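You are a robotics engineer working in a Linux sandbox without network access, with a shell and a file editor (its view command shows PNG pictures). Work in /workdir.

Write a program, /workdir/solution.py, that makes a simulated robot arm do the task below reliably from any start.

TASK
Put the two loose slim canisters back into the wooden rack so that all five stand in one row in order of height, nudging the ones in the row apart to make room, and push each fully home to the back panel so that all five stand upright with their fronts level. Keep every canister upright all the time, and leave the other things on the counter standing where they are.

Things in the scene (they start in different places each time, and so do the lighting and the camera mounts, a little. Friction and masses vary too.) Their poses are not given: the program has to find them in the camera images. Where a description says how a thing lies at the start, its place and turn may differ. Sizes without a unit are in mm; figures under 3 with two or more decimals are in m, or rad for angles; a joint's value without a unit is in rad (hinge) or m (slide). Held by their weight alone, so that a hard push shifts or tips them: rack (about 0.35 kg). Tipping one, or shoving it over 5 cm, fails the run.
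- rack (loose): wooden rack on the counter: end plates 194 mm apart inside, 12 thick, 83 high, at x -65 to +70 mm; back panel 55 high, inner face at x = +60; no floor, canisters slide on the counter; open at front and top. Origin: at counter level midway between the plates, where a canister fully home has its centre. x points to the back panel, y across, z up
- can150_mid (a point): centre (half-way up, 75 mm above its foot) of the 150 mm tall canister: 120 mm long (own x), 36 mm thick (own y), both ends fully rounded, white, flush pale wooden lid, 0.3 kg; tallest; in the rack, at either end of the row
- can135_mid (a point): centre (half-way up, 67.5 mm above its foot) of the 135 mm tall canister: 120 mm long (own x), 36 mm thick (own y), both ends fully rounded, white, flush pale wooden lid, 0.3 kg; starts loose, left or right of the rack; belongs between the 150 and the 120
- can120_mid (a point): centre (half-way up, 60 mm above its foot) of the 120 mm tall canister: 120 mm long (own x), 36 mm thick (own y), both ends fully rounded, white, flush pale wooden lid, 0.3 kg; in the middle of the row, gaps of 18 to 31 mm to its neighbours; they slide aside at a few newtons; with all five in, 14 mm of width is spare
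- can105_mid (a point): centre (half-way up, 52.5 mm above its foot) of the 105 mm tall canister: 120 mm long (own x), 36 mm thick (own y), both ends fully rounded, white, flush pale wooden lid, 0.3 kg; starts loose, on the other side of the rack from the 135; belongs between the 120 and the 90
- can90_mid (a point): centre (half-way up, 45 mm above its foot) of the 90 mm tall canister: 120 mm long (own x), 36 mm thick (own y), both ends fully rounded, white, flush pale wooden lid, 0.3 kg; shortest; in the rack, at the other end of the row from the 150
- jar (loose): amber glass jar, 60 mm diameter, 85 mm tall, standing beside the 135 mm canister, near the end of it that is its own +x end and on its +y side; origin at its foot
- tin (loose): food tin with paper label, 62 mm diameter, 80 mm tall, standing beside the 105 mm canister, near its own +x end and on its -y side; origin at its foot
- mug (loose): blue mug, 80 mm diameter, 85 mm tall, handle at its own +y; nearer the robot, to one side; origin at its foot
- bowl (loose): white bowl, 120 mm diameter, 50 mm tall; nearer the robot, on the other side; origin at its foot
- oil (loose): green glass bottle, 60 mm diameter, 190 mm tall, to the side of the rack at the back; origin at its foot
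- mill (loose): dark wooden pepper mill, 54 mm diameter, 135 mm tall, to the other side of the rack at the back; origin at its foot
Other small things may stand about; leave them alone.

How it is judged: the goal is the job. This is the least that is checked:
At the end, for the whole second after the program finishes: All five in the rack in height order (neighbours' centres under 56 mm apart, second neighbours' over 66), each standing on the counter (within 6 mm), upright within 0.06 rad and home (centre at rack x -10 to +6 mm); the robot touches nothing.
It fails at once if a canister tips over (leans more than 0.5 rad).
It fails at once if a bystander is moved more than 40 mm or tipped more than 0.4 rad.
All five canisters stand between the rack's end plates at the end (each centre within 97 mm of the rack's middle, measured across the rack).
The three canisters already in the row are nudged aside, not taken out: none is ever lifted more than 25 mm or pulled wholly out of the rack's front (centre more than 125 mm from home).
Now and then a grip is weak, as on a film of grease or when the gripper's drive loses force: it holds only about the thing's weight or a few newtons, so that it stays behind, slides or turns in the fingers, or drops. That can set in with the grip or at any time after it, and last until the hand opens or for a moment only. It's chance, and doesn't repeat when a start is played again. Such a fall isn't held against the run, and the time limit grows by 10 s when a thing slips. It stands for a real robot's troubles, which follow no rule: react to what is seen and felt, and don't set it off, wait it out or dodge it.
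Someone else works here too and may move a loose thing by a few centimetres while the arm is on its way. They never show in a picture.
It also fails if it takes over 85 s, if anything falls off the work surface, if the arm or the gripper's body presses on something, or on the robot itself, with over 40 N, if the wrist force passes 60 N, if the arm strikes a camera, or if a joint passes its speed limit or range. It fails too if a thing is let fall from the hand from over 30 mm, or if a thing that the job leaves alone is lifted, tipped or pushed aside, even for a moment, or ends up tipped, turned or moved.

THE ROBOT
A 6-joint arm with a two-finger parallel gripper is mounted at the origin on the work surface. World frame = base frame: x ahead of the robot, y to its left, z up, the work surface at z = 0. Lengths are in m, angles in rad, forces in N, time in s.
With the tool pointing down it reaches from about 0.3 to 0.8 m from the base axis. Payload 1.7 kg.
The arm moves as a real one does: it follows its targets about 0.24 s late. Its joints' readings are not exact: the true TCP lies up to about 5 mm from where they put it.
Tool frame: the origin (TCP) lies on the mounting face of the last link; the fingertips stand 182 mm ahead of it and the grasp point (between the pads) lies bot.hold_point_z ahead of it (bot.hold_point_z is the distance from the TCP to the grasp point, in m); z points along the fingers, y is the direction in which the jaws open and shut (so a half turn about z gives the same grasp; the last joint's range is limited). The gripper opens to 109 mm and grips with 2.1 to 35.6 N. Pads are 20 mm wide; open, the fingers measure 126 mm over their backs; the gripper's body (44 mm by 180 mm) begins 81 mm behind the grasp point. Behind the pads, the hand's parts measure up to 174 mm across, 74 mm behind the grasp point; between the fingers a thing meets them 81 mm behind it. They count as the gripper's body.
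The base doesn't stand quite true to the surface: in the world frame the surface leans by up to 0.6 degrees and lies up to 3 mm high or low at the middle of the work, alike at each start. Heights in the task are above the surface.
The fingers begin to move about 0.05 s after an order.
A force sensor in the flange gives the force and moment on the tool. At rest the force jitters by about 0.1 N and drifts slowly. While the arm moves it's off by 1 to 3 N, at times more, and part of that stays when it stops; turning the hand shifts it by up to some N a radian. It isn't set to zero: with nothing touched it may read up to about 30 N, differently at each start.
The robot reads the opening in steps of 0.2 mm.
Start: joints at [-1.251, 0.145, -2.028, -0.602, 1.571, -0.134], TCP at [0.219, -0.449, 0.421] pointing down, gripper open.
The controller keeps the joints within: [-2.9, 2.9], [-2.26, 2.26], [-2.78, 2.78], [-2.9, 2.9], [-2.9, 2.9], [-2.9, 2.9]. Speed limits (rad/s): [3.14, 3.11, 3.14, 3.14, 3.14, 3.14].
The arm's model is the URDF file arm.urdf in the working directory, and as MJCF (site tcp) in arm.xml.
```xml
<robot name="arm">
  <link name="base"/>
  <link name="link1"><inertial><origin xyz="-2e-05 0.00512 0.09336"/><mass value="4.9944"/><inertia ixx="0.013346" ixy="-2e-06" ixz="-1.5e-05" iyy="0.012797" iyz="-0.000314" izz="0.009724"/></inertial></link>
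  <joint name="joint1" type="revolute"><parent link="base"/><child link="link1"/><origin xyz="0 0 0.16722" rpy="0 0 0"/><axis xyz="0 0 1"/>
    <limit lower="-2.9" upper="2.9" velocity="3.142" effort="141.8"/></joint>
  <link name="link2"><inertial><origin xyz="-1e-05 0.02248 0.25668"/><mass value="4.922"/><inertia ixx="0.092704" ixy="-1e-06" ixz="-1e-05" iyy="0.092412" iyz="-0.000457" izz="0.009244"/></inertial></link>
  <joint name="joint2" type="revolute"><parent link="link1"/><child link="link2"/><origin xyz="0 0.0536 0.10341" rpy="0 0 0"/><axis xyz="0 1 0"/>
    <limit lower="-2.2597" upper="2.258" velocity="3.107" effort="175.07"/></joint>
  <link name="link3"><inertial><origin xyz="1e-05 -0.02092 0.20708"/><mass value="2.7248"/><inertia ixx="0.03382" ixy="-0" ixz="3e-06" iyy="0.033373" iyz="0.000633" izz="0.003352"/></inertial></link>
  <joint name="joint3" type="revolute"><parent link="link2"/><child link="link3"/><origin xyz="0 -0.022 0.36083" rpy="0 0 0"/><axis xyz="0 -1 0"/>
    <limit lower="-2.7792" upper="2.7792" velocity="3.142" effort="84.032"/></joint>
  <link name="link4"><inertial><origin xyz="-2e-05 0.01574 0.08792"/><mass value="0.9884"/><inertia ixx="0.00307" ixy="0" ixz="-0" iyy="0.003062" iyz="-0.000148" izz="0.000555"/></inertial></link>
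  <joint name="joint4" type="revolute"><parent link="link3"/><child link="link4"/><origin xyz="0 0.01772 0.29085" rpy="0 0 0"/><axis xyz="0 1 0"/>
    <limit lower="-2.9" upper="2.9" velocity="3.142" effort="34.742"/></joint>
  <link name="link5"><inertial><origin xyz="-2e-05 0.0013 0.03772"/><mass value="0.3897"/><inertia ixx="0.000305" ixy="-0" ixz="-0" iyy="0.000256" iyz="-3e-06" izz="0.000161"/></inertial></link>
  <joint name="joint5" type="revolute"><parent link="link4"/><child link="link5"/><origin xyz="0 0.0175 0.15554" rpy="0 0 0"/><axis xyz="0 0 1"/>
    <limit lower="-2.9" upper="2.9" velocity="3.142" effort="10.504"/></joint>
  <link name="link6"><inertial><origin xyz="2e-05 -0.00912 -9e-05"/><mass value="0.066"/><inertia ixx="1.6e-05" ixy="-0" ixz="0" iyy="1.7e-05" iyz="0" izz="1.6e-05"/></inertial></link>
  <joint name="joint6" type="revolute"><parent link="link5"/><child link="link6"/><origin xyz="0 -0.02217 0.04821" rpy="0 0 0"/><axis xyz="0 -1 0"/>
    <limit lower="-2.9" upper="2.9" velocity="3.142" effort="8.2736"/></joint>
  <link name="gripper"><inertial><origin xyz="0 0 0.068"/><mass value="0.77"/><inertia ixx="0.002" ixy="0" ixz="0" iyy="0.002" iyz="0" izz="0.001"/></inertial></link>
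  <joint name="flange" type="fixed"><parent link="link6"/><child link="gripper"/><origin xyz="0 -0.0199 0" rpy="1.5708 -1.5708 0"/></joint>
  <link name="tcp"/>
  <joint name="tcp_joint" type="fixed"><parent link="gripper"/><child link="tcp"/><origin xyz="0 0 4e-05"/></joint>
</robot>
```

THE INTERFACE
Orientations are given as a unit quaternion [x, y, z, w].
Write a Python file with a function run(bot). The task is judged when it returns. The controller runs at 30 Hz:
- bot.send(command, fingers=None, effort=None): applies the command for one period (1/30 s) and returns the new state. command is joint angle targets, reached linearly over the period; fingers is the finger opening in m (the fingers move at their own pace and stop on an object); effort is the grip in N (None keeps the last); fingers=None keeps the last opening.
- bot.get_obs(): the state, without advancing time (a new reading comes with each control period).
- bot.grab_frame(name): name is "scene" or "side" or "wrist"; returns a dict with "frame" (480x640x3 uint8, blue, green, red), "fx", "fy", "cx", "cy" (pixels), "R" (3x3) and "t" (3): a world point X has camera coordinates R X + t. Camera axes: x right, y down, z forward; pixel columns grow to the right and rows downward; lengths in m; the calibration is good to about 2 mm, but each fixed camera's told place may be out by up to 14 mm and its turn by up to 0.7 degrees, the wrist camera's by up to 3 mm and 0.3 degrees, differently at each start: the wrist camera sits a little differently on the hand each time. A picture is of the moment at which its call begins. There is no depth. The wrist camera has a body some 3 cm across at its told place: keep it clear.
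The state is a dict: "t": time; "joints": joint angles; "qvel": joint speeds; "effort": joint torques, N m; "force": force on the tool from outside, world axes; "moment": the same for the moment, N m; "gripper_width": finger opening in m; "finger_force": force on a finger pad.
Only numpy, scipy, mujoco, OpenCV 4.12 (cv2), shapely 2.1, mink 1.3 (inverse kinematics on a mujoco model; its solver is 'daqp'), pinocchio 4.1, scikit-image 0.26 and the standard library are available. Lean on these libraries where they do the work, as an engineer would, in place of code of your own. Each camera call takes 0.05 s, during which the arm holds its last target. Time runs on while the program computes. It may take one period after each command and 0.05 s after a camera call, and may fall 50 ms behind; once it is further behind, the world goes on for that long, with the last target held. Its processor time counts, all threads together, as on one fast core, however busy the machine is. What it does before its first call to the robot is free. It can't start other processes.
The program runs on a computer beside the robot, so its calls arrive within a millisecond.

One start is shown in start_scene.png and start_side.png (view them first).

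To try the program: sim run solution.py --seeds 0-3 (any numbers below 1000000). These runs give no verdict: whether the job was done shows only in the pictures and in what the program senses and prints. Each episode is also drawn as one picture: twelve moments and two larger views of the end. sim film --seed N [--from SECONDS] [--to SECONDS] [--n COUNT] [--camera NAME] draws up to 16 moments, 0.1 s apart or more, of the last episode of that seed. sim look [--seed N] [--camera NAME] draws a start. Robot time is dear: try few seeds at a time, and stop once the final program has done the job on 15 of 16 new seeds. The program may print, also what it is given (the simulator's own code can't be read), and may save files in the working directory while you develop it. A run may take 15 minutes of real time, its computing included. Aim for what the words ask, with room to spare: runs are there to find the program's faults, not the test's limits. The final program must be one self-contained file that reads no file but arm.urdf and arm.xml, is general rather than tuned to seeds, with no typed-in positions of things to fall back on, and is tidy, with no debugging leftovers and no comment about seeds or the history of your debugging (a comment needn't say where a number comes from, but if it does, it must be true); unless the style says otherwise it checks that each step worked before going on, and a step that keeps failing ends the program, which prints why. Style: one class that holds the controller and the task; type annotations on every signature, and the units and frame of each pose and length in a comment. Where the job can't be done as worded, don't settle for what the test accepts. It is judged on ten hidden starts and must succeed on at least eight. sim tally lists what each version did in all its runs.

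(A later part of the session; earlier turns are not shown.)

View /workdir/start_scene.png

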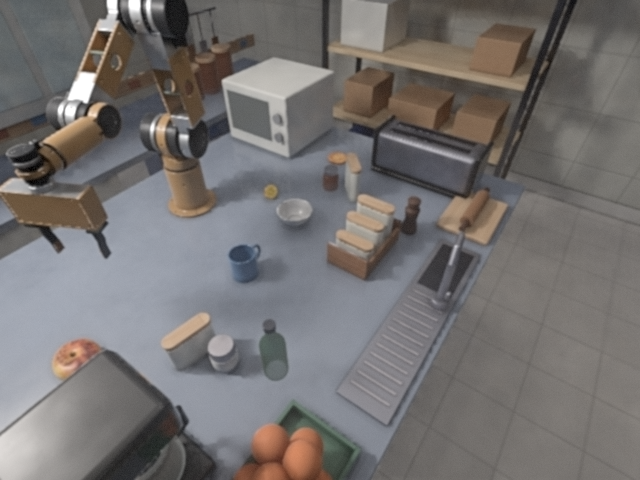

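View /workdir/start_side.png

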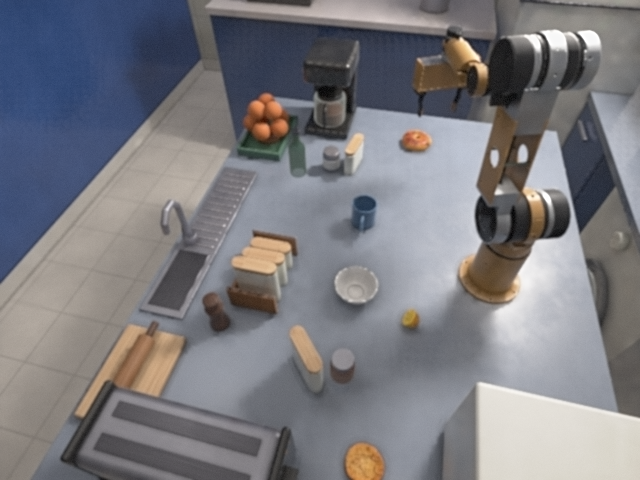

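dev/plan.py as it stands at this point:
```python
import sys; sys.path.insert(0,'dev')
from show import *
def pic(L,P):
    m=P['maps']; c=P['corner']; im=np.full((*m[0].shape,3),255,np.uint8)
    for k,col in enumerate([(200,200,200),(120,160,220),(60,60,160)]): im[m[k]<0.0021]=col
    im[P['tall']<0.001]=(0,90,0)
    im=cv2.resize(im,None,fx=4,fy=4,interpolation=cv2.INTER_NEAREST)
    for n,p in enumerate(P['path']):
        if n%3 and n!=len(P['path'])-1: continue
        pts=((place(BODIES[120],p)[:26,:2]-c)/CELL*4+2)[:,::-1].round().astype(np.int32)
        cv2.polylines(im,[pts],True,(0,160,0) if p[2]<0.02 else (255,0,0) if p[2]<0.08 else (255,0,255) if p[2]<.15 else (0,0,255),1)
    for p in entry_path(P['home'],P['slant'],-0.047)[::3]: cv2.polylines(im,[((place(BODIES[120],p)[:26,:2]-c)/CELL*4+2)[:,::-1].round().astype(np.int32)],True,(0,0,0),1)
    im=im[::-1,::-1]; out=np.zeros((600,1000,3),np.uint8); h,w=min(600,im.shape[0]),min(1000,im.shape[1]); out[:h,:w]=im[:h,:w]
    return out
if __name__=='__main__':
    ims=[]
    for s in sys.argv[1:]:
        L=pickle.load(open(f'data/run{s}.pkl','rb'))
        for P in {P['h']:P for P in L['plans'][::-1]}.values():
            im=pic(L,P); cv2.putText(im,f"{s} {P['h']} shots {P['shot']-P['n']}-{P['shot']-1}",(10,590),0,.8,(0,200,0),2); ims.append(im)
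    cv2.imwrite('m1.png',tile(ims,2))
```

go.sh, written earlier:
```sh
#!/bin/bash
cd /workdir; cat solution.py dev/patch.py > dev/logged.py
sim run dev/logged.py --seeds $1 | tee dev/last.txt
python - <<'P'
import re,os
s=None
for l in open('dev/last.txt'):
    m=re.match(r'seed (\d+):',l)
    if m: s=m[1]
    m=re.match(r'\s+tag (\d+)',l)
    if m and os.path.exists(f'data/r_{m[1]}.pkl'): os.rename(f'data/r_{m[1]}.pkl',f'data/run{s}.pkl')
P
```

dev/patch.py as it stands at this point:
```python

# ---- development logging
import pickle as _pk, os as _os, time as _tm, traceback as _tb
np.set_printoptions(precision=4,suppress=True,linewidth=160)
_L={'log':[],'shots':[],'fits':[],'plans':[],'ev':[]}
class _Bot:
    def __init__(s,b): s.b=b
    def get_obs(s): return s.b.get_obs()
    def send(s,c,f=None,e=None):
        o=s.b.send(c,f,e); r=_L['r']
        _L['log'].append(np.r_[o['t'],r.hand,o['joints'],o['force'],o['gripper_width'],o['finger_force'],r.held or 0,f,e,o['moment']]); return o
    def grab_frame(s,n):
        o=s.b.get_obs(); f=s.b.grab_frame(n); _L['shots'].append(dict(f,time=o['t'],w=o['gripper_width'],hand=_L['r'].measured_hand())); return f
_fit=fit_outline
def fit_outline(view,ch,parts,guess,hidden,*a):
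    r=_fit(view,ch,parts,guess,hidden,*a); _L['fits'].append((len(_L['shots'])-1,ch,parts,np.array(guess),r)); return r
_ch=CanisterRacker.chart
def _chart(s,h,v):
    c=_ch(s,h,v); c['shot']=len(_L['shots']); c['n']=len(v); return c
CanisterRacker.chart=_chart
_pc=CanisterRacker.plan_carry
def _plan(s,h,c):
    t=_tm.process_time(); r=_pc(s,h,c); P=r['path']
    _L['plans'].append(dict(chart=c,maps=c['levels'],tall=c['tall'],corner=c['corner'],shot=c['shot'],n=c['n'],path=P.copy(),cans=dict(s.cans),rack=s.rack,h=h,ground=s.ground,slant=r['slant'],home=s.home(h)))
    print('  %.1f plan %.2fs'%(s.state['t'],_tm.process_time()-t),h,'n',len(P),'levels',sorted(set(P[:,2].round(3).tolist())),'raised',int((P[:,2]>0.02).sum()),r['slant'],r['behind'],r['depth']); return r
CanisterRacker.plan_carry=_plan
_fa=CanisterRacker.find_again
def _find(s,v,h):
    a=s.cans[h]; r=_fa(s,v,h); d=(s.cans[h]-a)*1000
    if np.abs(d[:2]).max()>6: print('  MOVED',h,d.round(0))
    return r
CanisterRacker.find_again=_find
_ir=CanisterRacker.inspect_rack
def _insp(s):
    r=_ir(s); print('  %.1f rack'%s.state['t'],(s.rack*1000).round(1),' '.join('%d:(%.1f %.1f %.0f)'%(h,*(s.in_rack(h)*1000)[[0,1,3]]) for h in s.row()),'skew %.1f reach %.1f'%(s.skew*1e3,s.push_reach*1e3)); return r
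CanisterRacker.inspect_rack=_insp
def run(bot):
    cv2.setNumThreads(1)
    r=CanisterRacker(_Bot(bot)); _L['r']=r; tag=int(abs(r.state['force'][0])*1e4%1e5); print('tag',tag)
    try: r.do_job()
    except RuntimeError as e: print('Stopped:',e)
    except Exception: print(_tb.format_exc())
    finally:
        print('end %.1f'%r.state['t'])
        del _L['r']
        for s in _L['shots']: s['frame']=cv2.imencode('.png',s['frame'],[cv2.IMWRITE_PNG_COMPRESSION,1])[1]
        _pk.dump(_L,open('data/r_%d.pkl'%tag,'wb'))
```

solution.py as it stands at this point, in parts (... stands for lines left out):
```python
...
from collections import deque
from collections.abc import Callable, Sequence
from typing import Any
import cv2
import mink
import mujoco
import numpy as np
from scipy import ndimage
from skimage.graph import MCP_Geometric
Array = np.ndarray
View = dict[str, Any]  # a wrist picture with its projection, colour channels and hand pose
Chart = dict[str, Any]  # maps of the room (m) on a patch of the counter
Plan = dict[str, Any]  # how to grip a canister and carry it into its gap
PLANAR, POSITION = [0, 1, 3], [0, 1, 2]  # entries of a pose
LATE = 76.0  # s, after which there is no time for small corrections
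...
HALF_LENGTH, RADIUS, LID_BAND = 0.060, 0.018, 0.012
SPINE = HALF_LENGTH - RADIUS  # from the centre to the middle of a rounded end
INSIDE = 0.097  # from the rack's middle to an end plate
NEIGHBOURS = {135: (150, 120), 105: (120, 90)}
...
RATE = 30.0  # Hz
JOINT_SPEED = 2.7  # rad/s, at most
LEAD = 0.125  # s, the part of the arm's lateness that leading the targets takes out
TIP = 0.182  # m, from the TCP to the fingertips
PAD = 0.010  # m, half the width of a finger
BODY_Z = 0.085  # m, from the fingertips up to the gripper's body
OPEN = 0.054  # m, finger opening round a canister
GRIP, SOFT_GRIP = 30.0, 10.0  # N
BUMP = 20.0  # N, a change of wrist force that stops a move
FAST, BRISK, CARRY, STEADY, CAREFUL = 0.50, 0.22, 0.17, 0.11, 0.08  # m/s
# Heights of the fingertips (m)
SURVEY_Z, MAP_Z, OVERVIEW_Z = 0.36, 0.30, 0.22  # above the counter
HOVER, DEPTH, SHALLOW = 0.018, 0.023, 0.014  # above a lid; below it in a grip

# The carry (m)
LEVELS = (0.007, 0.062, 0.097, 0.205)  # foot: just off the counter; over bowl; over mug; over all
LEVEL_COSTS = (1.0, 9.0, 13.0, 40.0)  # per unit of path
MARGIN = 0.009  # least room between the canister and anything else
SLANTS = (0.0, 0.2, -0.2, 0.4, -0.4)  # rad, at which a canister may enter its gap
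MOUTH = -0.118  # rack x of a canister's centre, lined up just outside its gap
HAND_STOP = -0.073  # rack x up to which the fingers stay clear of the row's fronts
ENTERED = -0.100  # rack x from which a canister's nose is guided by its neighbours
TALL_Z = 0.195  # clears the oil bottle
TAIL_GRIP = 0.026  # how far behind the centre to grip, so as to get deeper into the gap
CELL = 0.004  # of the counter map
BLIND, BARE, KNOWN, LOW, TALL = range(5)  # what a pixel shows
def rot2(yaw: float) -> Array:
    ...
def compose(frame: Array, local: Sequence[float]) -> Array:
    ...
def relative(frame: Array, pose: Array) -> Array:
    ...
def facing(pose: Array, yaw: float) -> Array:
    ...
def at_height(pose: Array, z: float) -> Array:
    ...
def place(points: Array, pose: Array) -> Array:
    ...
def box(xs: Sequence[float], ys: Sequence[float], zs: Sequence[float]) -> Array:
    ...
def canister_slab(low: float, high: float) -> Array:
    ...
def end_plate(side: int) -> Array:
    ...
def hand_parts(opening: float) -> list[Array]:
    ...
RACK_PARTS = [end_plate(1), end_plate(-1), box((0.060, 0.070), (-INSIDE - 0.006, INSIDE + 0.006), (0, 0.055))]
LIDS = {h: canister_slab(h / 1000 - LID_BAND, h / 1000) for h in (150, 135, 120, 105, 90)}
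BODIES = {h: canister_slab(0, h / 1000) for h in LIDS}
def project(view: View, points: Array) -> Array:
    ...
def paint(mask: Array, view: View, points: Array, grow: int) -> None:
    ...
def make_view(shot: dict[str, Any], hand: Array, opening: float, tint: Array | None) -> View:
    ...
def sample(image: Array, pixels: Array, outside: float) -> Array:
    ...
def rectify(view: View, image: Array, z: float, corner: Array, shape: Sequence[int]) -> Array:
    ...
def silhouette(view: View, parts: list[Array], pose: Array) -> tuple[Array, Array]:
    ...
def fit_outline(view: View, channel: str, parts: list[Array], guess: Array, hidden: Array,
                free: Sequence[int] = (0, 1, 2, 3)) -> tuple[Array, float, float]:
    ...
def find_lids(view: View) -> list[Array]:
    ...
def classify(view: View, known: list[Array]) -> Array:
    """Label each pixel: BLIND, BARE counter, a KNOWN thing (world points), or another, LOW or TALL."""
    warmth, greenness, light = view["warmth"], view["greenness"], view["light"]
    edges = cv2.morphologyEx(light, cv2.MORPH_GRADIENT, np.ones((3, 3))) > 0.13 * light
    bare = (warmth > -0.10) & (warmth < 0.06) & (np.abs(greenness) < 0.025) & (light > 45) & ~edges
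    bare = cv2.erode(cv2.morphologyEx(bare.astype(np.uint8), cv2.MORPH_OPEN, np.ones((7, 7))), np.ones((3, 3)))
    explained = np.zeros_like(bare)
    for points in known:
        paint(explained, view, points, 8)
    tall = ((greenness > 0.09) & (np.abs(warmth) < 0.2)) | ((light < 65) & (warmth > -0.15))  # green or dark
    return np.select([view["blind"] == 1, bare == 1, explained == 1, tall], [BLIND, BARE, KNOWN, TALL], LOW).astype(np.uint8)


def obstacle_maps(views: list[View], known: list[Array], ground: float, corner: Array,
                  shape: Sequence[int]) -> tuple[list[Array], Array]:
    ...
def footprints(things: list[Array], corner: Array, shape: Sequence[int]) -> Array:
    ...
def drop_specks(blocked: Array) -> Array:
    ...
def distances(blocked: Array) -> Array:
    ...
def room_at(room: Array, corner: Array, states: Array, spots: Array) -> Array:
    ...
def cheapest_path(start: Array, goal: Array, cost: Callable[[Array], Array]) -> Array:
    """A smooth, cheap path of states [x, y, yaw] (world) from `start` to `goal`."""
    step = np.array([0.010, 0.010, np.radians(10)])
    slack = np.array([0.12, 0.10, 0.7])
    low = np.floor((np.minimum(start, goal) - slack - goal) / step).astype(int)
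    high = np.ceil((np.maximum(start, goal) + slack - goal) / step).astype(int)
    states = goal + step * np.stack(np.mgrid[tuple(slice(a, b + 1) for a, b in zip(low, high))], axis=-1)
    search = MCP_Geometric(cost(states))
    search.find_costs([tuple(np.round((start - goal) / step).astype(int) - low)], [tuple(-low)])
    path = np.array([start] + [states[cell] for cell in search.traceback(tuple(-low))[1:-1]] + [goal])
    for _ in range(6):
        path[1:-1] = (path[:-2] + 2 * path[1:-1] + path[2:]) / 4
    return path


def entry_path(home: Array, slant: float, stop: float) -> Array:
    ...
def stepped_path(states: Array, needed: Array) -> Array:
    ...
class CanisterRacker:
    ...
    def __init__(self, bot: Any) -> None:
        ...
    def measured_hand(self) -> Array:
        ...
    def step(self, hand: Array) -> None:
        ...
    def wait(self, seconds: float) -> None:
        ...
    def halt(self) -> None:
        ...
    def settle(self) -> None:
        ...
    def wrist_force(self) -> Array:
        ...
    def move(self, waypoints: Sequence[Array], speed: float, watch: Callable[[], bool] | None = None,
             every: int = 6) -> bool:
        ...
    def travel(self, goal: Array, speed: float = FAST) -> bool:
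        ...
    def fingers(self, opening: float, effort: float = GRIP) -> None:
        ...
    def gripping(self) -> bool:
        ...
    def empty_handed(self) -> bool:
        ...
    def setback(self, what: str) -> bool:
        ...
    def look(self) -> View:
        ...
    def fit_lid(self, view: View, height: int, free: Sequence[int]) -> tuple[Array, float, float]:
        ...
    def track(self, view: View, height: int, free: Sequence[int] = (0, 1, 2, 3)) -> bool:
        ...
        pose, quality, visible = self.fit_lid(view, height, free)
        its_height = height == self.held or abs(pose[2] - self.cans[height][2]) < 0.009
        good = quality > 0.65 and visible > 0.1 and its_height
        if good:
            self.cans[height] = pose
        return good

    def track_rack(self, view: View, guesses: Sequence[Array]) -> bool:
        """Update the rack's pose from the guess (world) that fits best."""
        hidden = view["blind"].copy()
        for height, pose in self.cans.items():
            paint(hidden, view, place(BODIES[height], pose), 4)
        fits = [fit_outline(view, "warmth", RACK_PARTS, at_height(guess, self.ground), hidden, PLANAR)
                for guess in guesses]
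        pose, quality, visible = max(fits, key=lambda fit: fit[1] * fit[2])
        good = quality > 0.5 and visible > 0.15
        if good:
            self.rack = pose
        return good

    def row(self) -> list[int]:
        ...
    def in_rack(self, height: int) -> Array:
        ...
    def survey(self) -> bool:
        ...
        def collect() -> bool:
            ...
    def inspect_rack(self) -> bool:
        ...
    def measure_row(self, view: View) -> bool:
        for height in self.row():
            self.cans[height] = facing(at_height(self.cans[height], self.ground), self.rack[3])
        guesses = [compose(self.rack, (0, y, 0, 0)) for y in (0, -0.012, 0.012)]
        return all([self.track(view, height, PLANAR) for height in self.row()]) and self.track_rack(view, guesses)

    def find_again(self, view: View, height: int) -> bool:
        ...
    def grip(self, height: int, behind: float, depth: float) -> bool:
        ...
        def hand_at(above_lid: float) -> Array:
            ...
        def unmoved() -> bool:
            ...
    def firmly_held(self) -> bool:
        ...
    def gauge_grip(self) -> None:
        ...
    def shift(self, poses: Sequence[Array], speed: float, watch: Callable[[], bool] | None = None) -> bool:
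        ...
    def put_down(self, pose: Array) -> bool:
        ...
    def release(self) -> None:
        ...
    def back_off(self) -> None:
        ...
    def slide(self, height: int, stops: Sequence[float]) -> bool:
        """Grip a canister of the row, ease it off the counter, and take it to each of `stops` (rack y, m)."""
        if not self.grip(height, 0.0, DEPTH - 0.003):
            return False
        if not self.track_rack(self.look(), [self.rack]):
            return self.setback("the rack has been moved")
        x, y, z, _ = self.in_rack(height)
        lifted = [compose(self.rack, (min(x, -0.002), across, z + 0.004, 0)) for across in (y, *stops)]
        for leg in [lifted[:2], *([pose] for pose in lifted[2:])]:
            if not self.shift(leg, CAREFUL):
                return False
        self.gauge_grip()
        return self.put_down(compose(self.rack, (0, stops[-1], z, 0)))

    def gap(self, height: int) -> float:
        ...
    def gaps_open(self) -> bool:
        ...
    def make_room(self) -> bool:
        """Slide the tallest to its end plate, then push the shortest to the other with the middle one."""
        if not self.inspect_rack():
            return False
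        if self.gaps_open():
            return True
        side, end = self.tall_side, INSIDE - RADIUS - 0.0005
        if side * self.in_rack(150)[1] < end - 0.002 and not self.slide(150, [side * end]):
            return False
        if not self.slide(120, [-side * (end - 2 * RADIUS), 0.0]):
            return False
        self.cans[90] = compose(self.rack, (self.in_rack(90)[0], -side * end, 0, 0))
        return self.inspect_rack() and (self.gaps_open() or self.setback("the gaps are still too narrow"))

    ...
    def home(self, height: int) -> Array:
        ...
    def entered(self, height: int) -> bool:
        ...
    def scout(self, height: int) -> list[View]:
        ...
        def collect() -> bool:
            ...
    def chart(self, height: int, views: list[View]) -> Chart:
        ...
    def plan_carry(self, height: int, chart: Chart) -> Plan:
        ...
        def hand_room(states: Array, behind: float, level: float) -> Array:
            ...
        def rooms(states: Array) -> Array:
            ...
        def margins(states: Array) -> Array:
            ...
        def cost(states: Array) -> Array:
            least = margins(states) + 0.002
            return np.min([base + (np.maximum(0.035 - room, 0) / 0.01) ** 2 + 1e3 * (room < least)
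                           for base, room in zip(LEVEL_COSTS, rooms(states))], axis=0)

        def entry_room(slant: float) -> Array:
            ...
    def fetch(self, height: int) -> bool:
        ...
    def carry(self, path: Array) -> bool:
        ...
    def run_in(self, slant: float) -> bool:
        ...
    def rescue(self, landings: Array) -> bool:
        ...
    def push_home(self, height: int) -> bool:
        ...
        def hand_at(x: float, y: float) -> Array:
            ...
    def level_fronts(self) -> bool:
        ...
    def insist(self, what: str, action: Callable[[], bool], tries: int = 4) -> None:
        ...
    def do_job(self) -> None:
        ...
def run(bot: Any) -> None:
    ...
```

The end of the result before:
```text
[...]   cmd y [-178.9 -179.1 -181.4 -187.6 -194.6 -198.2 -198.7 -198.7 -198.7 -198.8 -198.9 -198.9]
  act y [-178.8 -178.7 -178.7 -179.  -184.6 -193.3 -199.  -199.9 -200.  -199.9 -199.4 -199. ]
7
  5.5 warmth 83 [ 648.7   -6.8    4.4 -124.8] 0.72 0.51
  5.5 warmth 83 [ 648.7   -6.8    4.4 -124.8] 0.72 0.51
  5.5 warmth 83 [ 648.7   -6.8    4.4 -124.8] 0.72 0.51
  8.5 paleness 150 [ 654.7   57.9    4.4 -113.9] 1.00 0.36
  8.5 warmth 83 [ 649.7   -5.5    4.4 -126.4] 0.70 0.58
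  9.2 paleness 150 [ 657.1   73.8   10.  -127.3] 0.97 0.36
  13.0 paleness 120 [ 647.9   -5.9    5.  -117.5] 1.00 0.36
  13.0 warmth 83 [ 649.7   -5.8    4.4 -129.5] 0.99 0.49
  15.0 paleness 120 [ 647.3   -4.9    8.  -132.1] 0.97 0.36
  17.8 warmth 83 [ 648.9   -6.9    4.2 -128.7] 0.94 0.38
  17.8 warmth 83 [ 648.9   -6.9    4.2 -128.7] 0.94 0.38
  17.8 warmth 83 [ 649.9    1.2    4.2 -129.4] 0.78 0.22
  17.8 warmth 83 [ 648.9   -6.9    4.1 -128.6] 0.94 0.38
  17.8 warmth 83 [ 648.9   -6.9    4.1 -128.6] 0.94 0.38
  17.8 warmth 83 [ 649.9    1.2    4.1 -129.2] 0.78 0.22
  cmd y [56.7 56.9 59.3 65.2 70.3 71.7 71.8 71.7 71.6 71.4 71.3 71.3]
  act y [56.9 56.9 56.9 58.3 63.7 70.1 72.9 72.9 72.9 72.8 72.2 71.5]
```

```bash
cd /workdir; python - <<'E'
exec(open('dev/ed.py').read())
rep('''        if not self.track_rack(self.look(), [self.rack]):
            return self.setback("the rack has been moved")
''','')
between("        side, end = self.tall_side","        return self.inspect_rack() and (self.gaps_open()",'''        side, end = self.tall_side, INSIDE - RADIUS  # rack y of a canister touching the end plate
        if side * self.in_rack(150)[1] < end - 0.003 and not self.slide(150, [side * (end - 0.0015)]):
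            return False
        if not self.slide(120, [-side * (end - 2 * RADIUS - 0.0005), -side * 0.001]):
            return False
        self.cans[90] = compose(self.rack, (self.in_rack(90)[0], -side * end, 0, 0))
''')
between("    def track_rack(","    def row(",'''    def track_rack(self, view: View) -> bool:
        """Update the rack's pose. Glints on the end plates look like edges, so try several starts."""
        hidden = view["blind"].copy()
        for height, pose in self.cans.items():
            paint(hidden, view, place(BODIES[height], pose), 4)
        guesses = [compose(at_height(self.rack, self.ground), (0, y, 0, 0)) for y in np.linspace(-0.012, 0.012, 5)]
        pose, quality, visible = max((fit_outline(view, "warmth", RACK_PARTS, guess, hidden, PLANAR) for guess in guesses),
                                     key=lambda fit: fit[1] * fit[2])
        good = quality > 0.5 and visible > 0.15
        if good:
            self.rack = pose
        return good

''')
rep('''        guesses = [compose(self.rack, (0, y, 0, 0)) for y in (0, -0.012, 0.012)]
''','')
rep("self.track_rack(view, guesses)","self.track_rack(view)")
rep('''    for _ in range(6):
        path[1:-1] = (path[:-2] + 2 * path[1:-1] + path[2:]) / 4
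''','''    allowed = cost(path[1:-1]) + 1.5
    for _ in range(8):
        smoother = (path[:-2] + 2 * path[1:-1] + path[2:]) / 4
        path[1:-1] = np.where((cost(smoother) < allowed)[:, None], smoother, path[1:-1])
''')
rep("MARGIN = 0.009","MARGIN = 0.008")
rep("least = margins(states) + 0.002","least = margins(states) + 0.0025")
rep('''    tall = ((greenness > 0.09) & (np.abs(warmth) < 0.2)) | ((light < 65) & (warmth > -0.15))  # green or dark
''','''    green, dark = (greenness > 0.09) & (np.abs(warmth) < 0.2), (light < 65) & (warmth > -0.15)
    tall = green | dark | ((warmth > 0.35) & (light < 95))  # bottle, appliances, mill
''')
save()
p=open('dev/patch.py').read()
p=p.replace("r=_ir(s); print(","r=_ir(s); (not r or len(s.loose)!=1) and print(")
open('dev/patch.py','w').write(p)
E
dev/go.sh 6 | grep -v "drawn\|done: \(find\|push\)\|printed\|tag"; dev/go.sh 8-13 | grep -v "drawn\|done: \(find\|push\)\|printed\|tag"; python dev/plan.py 8 9 10 11 12 13
```

View /workdir/m1.png

```text
seed 6: ran (84.79 s, 1.91 s of it while the program computed)
  peaks (forces smoothed over 0.04 s; joint_speed as a share of its limit): {'wrist_N': 10.58, 'joint_speed': 0.37}
      5.5 rack [606.5 -38.8   4.  -62.6] 150:(-3.7 -58.6 4) 120:(-1.8 -3.8 -7) 90:(-0.8 60.2 -0) skew 0.0 reach 70.0
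      17.6 rack [607.  -38.5   2.3 -61.5] 150:(-0.5 -80.2 8) 120:(-1.2 -0.3 -0) 90:(-1.4 78.1 -9) skew -0.5 reach 70.0
    17.6 s: done: make room in the row
      17.6 rack [607.  -38.5   2.3 -61.5] 150:(-0.5 -80.2 8) 120:(-1.1 -0.4 -0) 90:(-1.4 78.1 -8) skew -0.5 reach 70.0
      20.8 plan 0.12s 135 n 25 levels [0.007] raised 0 0.0 0.026 0.023
    28.8 s: the canister is not where it should be
    30.8 s: the 135 mm canister had to be put down
      32.5 rack [606.7 -38.4   2.3 -62.2] 150:(-0.9 -79.9 7) 120:(-1.0 -0.6 2) 90:(-1.2 78.1 -7) skew -0.8 reach 70.0
      MOVED 135 [-7.  0.  0. 10.]
    34.8 s: done: fetch the 135 mm canister
      45.0 plan 0.23s 105 n 41 levels [0.007, 0.062] raised 4 0.0 0.0 0.023
    53.6 s: the row has been moved
    56.0 s: the 105 mm canister had to be put down
      59.6 plan 0.05s 105 n 2 levels [0.007] raised 0 0.0 0.026 0.023
    63.5 s: the row has been moved
    65.9 s: the 105 mm canister had to be put down
      69.7 plan 0.03s 105 n 2 levels [0.007] raised 0 0.0 0.026 0.023
    76.1 s: done: fetch the 105 mm canister
      81.9 rack [607.6 -38.4   2.3 -63.8] 150:(-1.1 -80.2 5) 135:(-1.2 -42.1 -15) 120:(-1.8 -0.7 1) 105:(-0.0 38.7 -7) 90:(-2.3 79.1 -1) skew -0.6 reach 67.8
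    81.9 s: done: level the fronts
    end 81.9
1 run
seed 8: ran (36.46 s, 1.34 s of it while the program computed)
  peaks (forces smoothed over 0.04 s; joint_speed as a share of its limit): {'wrist_N': 4.48, 'joint_speed': 0.42}
      5.3 rack [566.   11.5   4.3 115.5] 150:(-2.8 -62.2 0) 120:(-3.1 -0.7 -1) 90:(-0.7 58.9 2) skew 0.0 reach 70.0
      17.1 rack [566.   11.5   3.2 115. ] 150:(-0.9 -77.7 -1) 120:(0.3 -0.4 -5) 90:(-2.3 77.7 -9) skew 1.1 reach 70.0
    17.1 s: done: make room in the row
      17.2 rack [566.1  11.5   3.2 115.2] 150:(-0.9 -77.7 -1) 120:(0.4 -0.3 -6) 90:(-2.2 77.7 -11) skew 1.1 reach 70.0
    19.6 s: the 135 mm canister is not to be seen
      21.9 rack [566.1  11.5   3.2 116.4] 150:(-1.1 -77.7 -3) 120:(0.1 -0.5 -8) 90:(-2.2 77.7 -13) skew 1.1 reach 70.0
    24.3 s: the 135 mm canister is not to be seen
      26.6 rack [566.1  11.5   3.2 115.4] 150:(-1.0 -77.7 -1) 120:(0.2 -0.5 -7) 90:(-2.3 77.7 -13) skew 1.1 reach 70.0
    29.0 s: the 135 mm canister is not to be seen
      31.3 rack [566.2  11.5   3.2 116.3] 150:(-1.1 -77.7 -2) 120:(0.2 -0.5 -8) 90:(-2.2 77.7 -13) skew 1.1 reach 70.0
    33.7 s: the 135 mm canister is not to be seen
    Stopped: could not fetch the 135 mm canister in 4 tries
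    end 34.3
seed 9: ran (74.62 s, 2.32 s of it while the program computed)
  peaks (forces smoothed over 0.04 s; joint_speed as a share of its limit): {'wrist_N': 8.45, 'joint_speed': 0.37}
      5.6 rack [595.6  31.6   1.4 114.5] 150:(-5.2 -60.4 -2) 120:(-4.8 -2.2 -4) 90:(-2.6 61.7 -0) skew 0.0 reach 70.0
      17.4 rack [596.6  31.6   3.3 118. ] 150:(-3.2 -77.4 -3) 120:(-0.1 -0.1 -11) 90:(-2.9 77.9 -7) skew -0.8 reach 70.0
    17.4 s: done: make room in the row
      17.4 rack [596.6  31.6   3.3 118.2] 150:(-3.2 -77.4 -3) 120:(-0.2 -0.1 -12) 90:(-2.9 78.0 -7) skew -0.8 reach 70.0
      20.4 plan 0.14s 105 n 44 levels [0.007] raised 0 0.0 0.026 0.023
    31.2 s: done: fetch the 105 mm canister
      40.1 plan 0.13s 135 n 44 levels [0.007, 0.097] raised 6 0.0 0.0 0.023
    43.7 s: the grip has weakened
    45.8 s: the 135 mm canister had to be put down
      45.8 plan 0.16s 135 n 44 levels [0.007, 0.097] raised 6 0.0 0.0 0.023
    56.8 s: done: fetch the 135 mm canister
      71.5 rack [596.8  31.6   3.3 118.6] 150:(-0.8 -77.5 -9) 135:(-0.4 -40.9 -20) 120:(-0.4 0.2 -7) 105:(-0.1 37.3 -14) 90:(-0.2 78.2 -7) skew -0.8 reach 69.2
    71.5 s: done: level the fronts
    end 71.5
seed 10: ran (62.13 s, 1.87 s of it while the program computed)
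  peaks (forces smoothed over 0.04 s; joint_speed as a share of its limit): {'wrist_N': 4.6, 'joint_speed': 0.61}
      5.7 rack [ 691.1  -58.7   -0.7 -161.9] 150:(-2.7 60.3 -3) 120:(-3.2 4.9 1) 90:(-2.8 -57.3 -1) skew 0.0 reach 70.0
      17.4 rack [ 690.9  -59.7    1.1 -159. ] 150:(0.2 78.9 -1) 120:(0.4 0.9 2) 90:(-3.0 -77.8 7) skew 2.3 reach 70.0
    17.4 s: done: make room in the row
      17.4 rack [ 690.9  -59.7    1.1 -158.9] 150:(0.2 79.0 -1) 120:(0.3 0.9 2) 90:(-3.1 -77.8 7) skew 2.3 reach 70.0
      MOVED 105 [8. 1. 5. 6.]
      20.2 plan 0.20s 105 n 36 levels [0.007] raised 0 0.0 0.026 0.023
    29.5 s: done: fetch the 105 mm canister
      38.4 plan 0.08s 135 n 45 levels [0.007] raised 0 0.0 0.026 0.023
    48.6 s: done: fetch the 135 mm canister
      59.4 rack [ 691.1  -59.8    1.1 -159.2] 150:(-0.0 79.0 -1) 135:(-0.4 40.4 3) 120:(0.2 0.5 -4) 105:(0.1 -38.1 -11) 90:(-1.0 -78.6 -2) skew 2.4 reach 67.9
    59.4 s: done: level the fronts
    end 59.4
seed 11: ran (9.36 s, 0.61 s of it while the program computed)
  peaks (forces smoothed over 0.04 s; joint_speed as a share of its limit): {'wrist_N': 1.38, 'joint_speed': 0.37}
    5.7 s: the rack and its row are not to be made out
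      5.7 rack [ 569.2 -106.6    5.9 -201.8] 150:(0.5 48.0 -14) 120:(-0.8 -10.8 -10) 90:(-1.4 -74.2 -10) skew 0.0 reach 70.0
    6.3 s: the rack and its row are not to be made out
      6.3 rack [ 567.8 -104.1    5.9 -202.2] 150:(2.4 45.8 -13) 120:(1.2 -13.0 -11) 90:(0.5 -76.5 -10) skew 0.0 reach 70.0
    6.8 s: the rack and its row are not to be made out
      6.8 rack [ 566.3 -101.4    5.9 -202. ] 150:(1.4 43.4 -7) 120:(3.1 -15.3 -11) 90:(2.4 -78.8 -10) skew 0.0 reach 70.0
    7.4 s: the rack and its row are not to be made out
      7.4 rack [ 567.6  -99.4    5.9 -198.4] 150:(0.7 41.2 -12) 120:(2.1 -17.4 -14) 90:(1.3 -81.0 -13) skew 0.0 reach 70.0
    Stopped: could not make room in the row in 4 tries
    end 7.9
seed 12: ran (64.73 s, 2.07 s of it while the program computed)
  peaks (forces smoothed over 0.04 s; joint_speed as a share of its limit): {'wrist_N': 4.39, 'joint_speed': 0.52}
    3.3 s: only 4 canisters found
      9.4 rack [ 699.7   89.6    1.  -150.6] 150:(-3.4 61.9 -0) 120:(-2.2 4.8 2) 90:(-4.7 -60.3 -2) skew 0.0 reach 70.0
      21.4 rack [ 699.2   89.     6.4 -151.3] 150:(-1.0 77.0 3) 120:(1.5 -0.3 6) 90:(-1.5 -78.2 0) skew 0.3 reach 70.0
    21.4 s: done: make room in the row
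      21.4 rack [ 699.2   89.     6.4 -151.3] 150:(-0.8 77.0 1) 120:(1.6 -0.3 5) 90:(-1.5 -78.1 0) skew 0.3 reach 70.0
      23.9 plan 0.07s 135 n 23 levels [0.007] raised 0 0.0 0.026 0.023
    32.0 s: done: fetch the 135 mm canister
      41.4 plan 0.14s 105 n 38 levels [0.007] raised 0 0.0 0.026 0.023
    52.2 s: done: fetch the 105 mm canister
      61.9 rack [ 699.2   89.     6.4 -150.6] 150:(0.4 76.9 -5) 135:(0.8 39.9 36) 120:(1.7 -0.8 1) 105:(0.4 -38.3 8) 90:(-0.7 -78.6 3) skew 0.4 reach 70.8
    61.9 s: done: level the fronts
    end 61.9
seed 13: ran (77.78 s, 2.26 s of it while the program computed)
  peaks (forces smoothed over 0.04 s; joint_speed as a share of its limit): {'wrist_N': 9.37, 'joint_speed': 0.37}
    2.9 s: the hand bumped into something
    2.9 s: only 4 canisters found
      9.4 rack [ 656.4  -73.7    2.8 -113.5] 150:(-3.6 64.6 -0) 120:(-1.5 5.0 1) 90:(-4.1 -59.2 -3) skew 0.0 reach 70.0
      21.6 rack [ 656.4  -75.9    4.  -113.6] 150:(0.4 78.9 2) 120:(0.2 1.2 0) 90:(-3.8 -77.8 5) skew -1.2 reach 70.0
    21.6 s: done: make room in the row
      21.6 rack [ 656.4  -75.9    4.  -113.7] 150:(0.4 78.9 2) 120:(0.1 1.2 1) 90:(-3.7 -77.8 6) skew -1.2 reach 70.0
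      24.8 plan 0.07s 105 n 36 levels [0.007] raised 0 0.0 0.026 0.023
    32.4 s: the row has been moved
    34.8 s: the 105 mm canister had to be put down
      36.6 rack [ 656.5  -75.9    4.  -112.5] 150:(0.4 78.8 0) 120:(0.0 1.2 0) 90:(-4.4 -77.7 -0) skew -1.0 reach 70.0
      38.8 plan 0.03s 105 n 2 levels [0.007] raised 0 0.0 0.026 0.023
    45.5 s: done: fetch the 105 mm canister
      54.7 plan 0.10s 135 n 47 levels [0.007] raised 0 0.0 0.026 0.023
    64.5 s: done: fetch the 135 mm canister
      75.0 rack [ 656.8  -75.9    4.  -115.9] 150:(0.0 78.8 2) 135:(-0.4 40.5 -11) 120:(-0.1 0.6 -3) 105:(-0.2 -40.9 -26) 90:(-0.9 -80.0 -5) skew -1.2 reach 69.7
    75.0 s: done: level the fronts
    end 75.0
6 run
```

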